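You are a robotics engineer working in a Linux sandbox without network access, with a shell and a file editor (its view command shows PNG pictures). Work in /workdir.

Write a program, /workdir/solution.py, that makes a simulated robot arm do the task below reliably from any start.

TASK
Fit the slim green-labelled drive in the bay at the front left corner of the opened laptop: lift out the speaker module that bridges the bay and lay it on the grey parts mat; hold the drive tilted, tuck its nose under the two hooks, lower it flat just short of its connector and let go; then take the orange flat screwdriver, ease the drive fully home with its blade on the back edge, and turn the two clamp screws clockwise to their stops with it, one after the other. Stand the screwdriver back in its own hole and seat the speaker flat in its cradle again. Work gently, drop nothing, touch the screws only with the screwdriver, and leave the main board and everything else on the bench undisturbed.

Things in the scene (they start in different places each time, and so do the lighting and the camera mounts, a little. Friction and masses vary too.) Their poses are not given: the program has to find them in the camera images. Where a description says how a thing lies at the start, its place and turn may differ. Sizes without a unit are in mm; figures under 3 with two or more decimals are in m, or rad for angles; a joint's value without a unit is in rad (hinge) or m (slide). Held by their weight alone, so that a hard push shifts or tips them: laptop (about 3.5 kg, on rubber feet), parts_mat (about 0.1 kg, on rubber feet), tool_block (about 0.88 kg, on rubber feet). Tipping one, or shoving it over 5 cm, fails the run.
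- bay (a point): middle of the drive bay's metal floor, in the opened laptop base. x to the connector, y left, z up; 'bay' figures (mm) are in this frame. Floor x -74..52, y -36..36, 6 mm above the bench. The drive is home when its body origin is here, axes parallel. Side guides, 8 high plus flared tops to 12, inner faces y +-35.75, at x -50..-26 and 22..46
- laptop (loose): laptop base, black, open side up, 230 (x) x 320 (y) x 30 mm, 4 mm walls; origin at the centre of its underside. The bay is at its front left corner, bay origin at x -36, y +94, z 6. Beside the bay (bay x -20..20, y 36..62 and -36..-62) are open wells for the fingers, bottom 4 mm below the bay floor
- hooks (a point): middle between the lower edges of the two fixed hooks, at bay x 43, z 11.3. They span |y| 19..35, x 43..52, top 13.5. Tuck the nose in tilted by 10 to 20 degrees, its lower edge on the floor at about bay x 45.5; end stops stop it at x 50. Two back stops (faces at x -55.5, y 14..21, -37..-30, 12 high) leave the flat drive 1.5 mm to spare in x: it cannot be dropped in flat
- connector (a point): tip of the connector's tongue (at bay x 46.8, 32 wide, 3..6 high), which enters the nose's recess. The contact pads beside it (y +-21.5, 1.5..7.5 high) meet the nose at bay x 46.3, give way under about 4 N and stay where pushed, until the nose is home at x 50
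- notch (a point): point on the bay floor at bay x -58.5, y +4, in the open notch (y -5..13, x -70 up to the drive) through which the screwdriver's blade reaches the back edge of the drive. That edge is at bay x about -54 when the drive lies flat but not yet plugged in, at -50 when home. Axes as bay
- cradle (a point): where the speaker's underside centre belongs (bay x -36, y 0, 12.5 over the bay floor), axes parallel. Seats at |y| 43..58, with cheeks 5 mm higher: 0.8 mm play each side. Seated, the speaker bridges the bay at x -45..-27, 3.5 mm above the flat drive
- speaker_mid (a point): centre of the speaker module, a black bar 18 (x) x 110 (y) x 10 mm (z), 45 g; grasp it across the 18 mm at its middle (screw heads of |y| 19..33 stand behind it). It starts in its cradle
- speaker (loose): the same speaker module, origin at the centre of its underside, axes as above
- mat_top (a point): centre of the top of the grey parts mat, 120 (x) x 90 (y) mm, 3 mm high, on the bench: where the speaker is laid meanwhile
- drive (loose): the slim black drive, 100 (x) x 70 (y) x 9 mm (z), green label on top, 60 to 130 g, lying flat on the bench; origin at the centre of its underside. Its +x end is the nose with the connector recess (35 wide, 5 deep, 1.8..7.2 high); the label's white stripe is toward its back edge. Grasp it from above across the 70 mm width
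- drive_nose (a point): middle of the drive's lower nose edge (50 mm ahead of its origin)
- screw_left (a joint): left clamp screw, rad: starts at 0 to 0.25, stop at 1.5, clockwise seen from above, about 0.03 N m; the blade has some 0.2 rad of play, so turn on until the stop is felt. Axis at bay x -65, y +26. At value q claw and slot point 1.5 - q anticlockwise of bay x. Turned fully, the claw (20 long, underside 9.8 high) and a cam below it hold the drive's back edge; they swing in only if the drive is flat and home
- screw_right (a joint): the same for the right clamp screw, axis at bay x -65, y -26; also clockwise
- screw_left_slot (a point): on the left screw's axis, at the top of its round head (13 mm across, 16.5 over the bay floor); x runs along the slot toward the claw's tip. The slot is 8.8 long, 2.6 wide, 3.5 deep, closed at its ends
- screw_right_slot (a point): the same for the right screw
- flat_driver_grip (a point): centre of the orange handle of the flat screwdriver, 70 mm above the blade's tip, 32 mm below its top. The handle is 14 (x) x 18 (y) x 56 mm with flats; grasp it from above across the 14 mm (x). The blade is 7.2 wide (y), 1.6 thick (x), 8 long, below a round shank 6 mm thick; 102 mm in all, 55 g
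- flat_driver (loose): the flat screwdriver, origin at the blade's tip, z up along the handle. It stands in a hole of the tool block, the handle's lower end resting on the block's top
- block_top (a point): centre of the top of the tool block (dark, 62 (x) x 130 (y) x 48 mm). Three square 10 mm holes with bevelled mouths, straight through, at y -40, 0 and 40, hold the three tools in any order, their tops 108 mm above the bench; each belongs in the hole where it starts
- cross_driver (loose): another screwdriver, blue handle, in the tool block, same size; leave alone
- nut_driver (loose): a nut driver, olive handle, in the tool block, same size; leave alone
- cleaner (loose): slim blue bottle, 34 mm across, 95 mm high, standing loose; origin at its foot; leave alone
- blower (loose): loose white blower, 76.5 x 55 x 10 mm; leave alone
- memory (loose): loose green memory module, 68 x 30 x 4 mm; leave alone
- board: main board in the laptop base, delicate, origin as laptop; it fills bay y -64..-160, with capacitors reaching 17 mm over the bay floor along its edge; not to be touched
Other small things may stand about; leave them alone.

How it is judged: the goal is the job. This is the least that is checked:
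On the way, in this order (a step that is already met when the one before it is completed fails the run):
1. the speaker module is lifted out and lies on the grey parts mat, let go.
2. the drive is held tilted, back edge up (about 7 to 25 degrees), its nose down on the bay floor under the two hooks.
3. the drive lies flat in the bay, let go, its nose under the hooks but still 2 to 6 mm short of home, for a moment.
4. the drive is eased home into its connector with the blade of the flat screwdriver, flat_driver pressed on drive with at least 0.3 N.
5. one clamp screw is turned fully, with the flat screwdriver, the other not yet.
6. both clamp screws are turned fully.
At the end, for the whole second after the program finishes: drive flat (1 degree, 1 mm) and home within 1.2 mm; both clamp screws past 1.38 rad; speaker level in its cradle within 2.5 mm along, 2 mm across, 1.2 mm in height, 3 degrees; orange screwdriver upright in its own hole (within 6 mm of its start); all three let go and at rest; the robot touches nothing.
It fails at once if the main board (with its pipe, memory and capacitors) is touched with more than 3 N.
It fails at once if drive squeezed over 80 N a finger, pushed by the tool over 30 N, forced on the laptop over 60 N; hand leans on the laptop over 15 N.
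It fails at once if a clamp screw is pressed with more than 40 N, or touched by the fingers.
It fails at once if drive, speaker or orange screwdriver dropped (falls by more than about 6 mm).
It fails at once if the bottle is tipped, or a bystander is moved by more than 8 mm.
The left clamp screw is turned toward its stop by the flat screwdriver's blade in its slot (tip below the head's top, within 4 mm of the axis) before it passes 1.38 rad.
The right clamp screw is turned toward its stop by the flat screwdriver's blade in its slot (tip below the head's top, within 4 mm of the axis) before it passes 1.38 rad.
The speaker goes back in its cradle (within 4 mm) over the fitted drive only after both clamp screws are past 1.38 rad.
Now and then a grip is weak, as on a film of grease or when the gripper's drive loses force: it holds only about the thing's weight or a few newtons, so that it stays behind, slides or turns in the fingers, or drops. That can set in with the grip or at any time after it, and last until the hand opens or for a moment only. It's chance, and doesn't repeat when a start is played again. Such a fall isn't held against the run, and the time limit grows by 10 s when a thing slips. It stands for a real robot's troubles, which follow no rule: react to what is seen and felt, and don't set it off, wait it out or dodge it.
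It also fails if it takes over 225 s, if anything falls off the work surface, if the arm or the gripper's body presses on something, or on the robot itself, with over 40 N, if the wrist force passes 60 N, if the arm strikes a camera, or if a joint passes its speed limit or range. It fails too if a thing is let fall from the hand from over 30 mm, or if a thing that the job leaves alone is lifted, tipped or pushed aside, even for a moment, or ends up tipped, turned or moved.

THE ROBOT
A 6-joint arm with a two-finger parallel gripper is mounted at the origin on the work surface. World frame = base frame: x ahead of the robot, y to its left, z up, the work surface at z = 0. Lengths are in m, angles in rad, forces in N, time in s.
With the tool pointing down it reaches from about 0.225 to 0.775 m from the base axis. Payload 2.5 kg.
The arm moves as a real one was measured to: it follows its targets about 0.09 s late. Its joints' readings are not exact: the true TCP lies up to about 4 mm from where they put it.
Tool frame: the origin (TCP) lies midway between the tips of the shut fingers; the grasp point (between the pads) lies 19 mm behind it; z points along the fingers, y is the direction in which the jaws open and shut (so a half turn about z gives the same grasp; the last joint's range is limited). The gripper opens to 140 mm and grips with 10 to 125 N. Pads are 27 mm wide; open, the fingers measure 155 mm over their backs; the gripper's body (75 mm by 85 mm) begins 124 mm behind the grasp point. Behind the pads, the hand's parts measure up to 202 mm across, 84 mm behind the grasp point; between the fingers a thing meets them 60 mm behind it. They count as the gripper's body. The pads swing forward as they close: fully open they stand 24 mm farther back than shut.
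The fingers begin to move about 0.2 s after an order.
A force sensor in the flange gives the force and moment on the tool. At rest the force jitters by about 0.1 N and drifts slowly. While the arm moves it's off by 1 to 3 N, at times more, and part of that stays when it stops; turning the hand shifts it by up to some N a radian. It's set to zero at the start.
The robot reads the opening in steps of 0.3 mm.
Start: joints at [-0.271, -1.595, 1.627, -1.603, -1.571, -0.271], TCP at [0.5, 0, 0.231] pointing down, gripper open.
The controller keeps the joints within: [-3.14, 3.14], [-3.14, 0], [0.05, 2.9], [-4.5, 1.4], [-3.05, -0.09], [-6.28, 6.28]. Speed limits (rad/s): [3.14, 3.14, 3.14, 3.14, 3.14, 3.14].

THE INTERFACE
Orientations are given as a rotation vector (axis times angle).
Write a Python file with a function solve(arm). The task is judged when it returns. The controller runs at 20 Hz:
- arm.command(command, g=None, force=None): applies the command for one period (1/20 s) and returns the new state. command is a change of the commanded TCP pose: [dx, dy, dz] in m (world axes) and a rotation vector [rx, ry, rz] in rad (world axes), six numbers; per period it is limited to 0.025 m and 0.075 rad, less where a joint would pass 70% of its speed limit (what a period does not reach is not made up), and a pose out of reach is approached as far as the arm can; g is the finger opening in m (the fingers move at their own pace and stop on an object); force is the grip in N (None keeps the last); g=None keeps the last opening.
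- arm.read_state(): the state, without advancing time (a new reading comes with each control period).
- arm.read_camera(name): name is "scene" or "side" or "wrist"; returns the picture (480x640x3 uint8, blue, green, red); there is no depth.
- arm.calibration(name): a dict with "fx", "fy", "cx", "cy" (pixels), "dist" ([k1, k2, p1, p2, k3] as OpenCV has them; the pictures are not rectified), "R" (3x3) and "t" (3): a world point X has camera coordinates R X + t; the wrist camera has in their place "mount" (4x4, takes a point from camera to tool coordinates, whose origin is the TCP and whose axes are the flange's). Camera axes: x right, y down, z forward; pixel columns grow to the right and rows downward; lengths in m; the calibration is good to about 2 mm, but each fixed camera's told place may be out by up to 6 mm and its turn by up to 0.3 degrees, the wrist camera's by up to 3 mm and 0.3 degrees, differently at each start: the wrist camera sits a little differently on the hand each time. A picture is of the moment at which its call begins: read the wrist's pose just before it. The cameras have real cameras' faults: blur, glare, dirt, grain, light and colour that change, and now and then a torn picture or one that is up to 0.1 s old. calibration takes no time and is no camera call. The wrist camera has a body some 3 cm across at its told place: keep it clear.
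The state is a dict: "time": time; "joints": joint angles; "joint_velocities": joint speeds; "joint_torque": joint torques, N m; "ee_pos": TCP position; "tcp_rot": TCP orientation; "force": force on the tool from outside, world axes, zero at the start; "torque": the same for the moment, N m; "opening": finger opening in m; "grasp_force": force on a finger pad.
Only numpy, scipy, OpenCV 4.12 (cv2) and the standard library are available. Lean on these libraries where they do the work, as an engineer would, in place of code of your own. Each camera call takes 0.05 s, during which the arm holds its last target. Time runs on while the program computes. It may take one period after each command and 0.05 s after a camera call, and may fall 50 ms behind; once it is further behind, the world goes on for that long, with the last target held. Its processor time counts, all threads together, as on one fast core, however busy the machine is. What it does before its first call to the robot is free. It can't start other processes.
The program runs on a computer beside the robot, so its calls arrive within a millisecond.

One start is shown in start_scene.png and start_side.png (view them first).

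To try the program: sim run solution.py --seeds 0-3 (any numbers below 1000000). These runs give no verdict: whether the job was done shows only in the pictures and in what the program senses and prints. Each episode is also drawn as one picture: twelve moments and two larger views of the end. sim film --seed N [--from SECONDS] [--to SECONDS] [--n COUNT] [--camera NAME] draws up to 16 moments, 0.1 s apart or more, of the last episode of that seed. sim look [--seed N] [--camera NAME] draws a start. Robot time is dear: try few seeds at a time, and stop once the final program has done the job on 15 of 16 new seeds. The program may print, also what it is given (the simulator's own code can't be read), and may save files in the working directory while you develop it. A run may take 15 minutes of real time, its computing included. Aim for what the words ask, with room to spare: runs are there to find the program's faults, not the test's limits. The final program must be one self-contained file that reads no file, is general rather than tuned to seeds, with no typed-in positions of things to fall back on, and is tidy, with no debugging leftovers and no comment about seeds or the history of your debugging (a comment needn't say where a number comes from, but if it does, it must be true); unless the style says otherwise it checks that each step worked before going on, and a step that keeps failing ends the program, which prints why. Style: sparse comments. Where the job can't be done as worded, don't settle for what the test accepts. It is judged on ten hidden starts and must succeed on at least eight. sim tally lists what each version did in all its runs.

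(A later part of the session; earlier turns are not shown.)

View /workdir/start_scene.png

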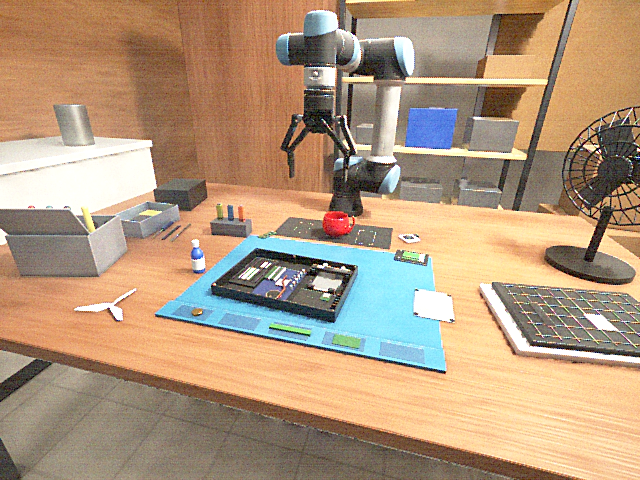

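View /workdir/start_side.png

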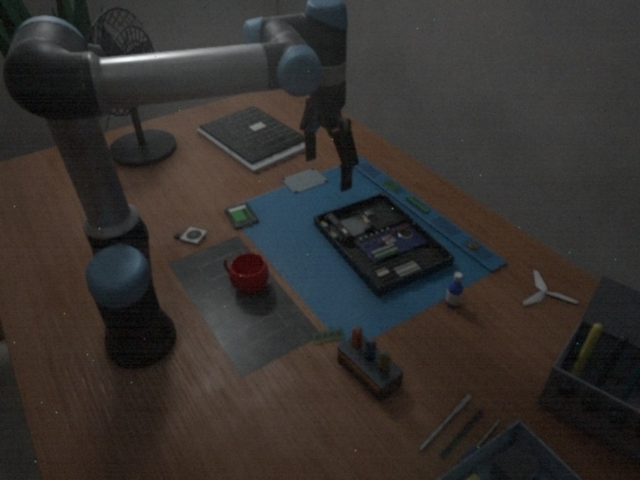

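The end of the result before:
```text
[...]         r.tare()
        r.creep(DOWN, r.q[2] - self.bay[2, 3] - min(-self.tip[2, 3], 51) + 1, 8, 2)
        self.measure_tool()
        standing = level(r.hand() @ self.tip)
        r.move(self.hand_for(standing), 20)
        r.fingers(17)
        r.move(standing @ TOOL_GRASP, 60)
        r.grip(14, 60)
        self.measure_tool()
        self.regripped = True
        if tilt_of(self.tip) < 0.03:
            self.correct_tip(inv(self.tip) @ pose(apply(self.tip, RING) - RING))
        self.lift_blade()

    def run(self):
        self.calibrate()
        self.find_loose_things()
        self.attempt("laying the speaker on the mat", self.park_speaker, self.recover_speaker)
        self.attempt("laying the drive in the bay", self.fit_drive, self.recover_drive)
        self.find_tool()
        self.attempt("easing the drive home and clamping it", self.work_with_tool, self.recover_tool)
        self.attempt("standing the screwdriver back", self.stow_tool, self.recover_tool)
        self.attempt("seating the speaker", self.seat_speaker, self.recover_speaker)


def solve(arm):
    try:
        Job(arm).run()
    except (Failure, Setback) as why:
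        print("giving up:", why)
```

View /workdir/pics/part_2_104.png

```bash
cd /workdir; sim film --seed 104 --from 20.6 --to 23.6 --n 16 --camera wrist; sim film --seed 105 --from 20.6 --to 26 --n 16 --camera wrist
```

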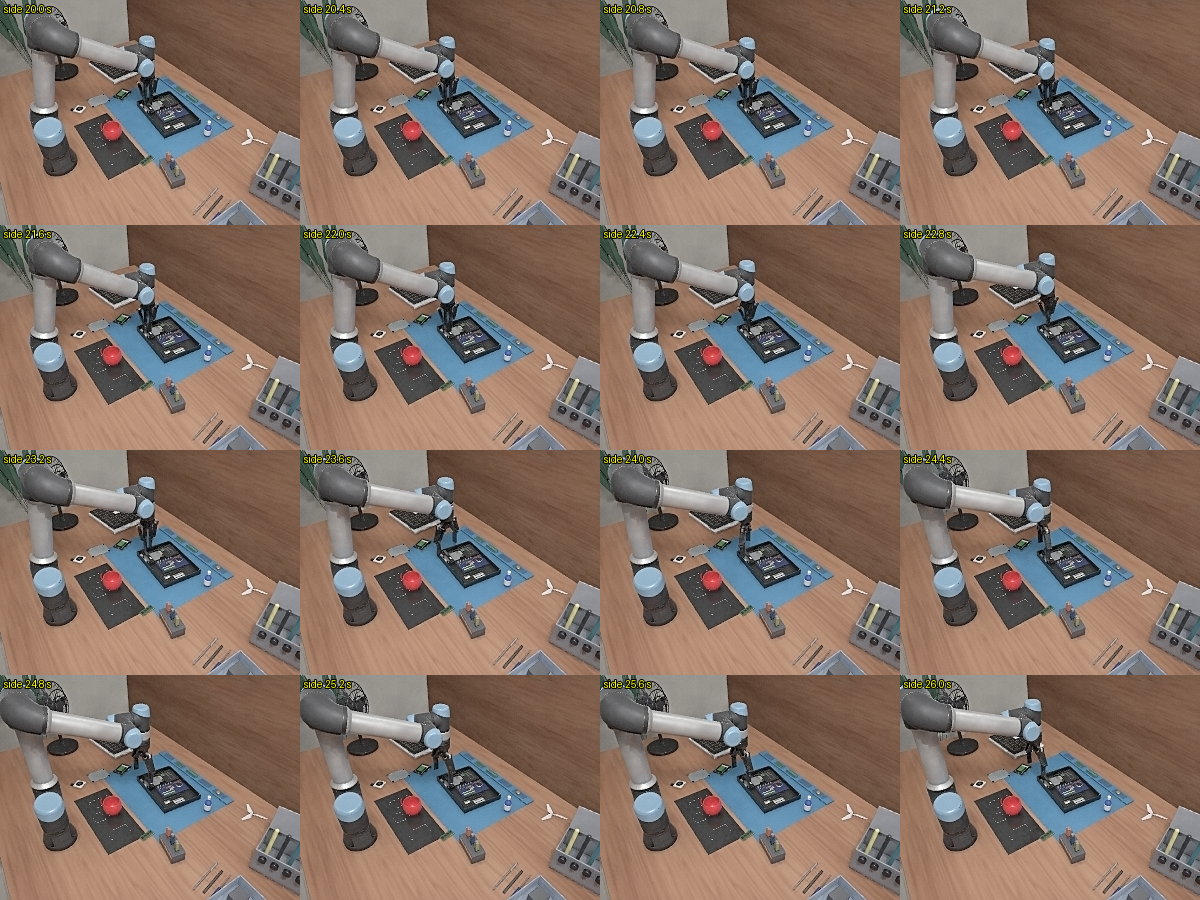

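```text
picture: /workdir/pics/part_4_104.png
picture: /workdir/pics/part_5_105.png
```

View /workdir/pics/part_4_104.png

View /workdir/pics/part_5_105.png

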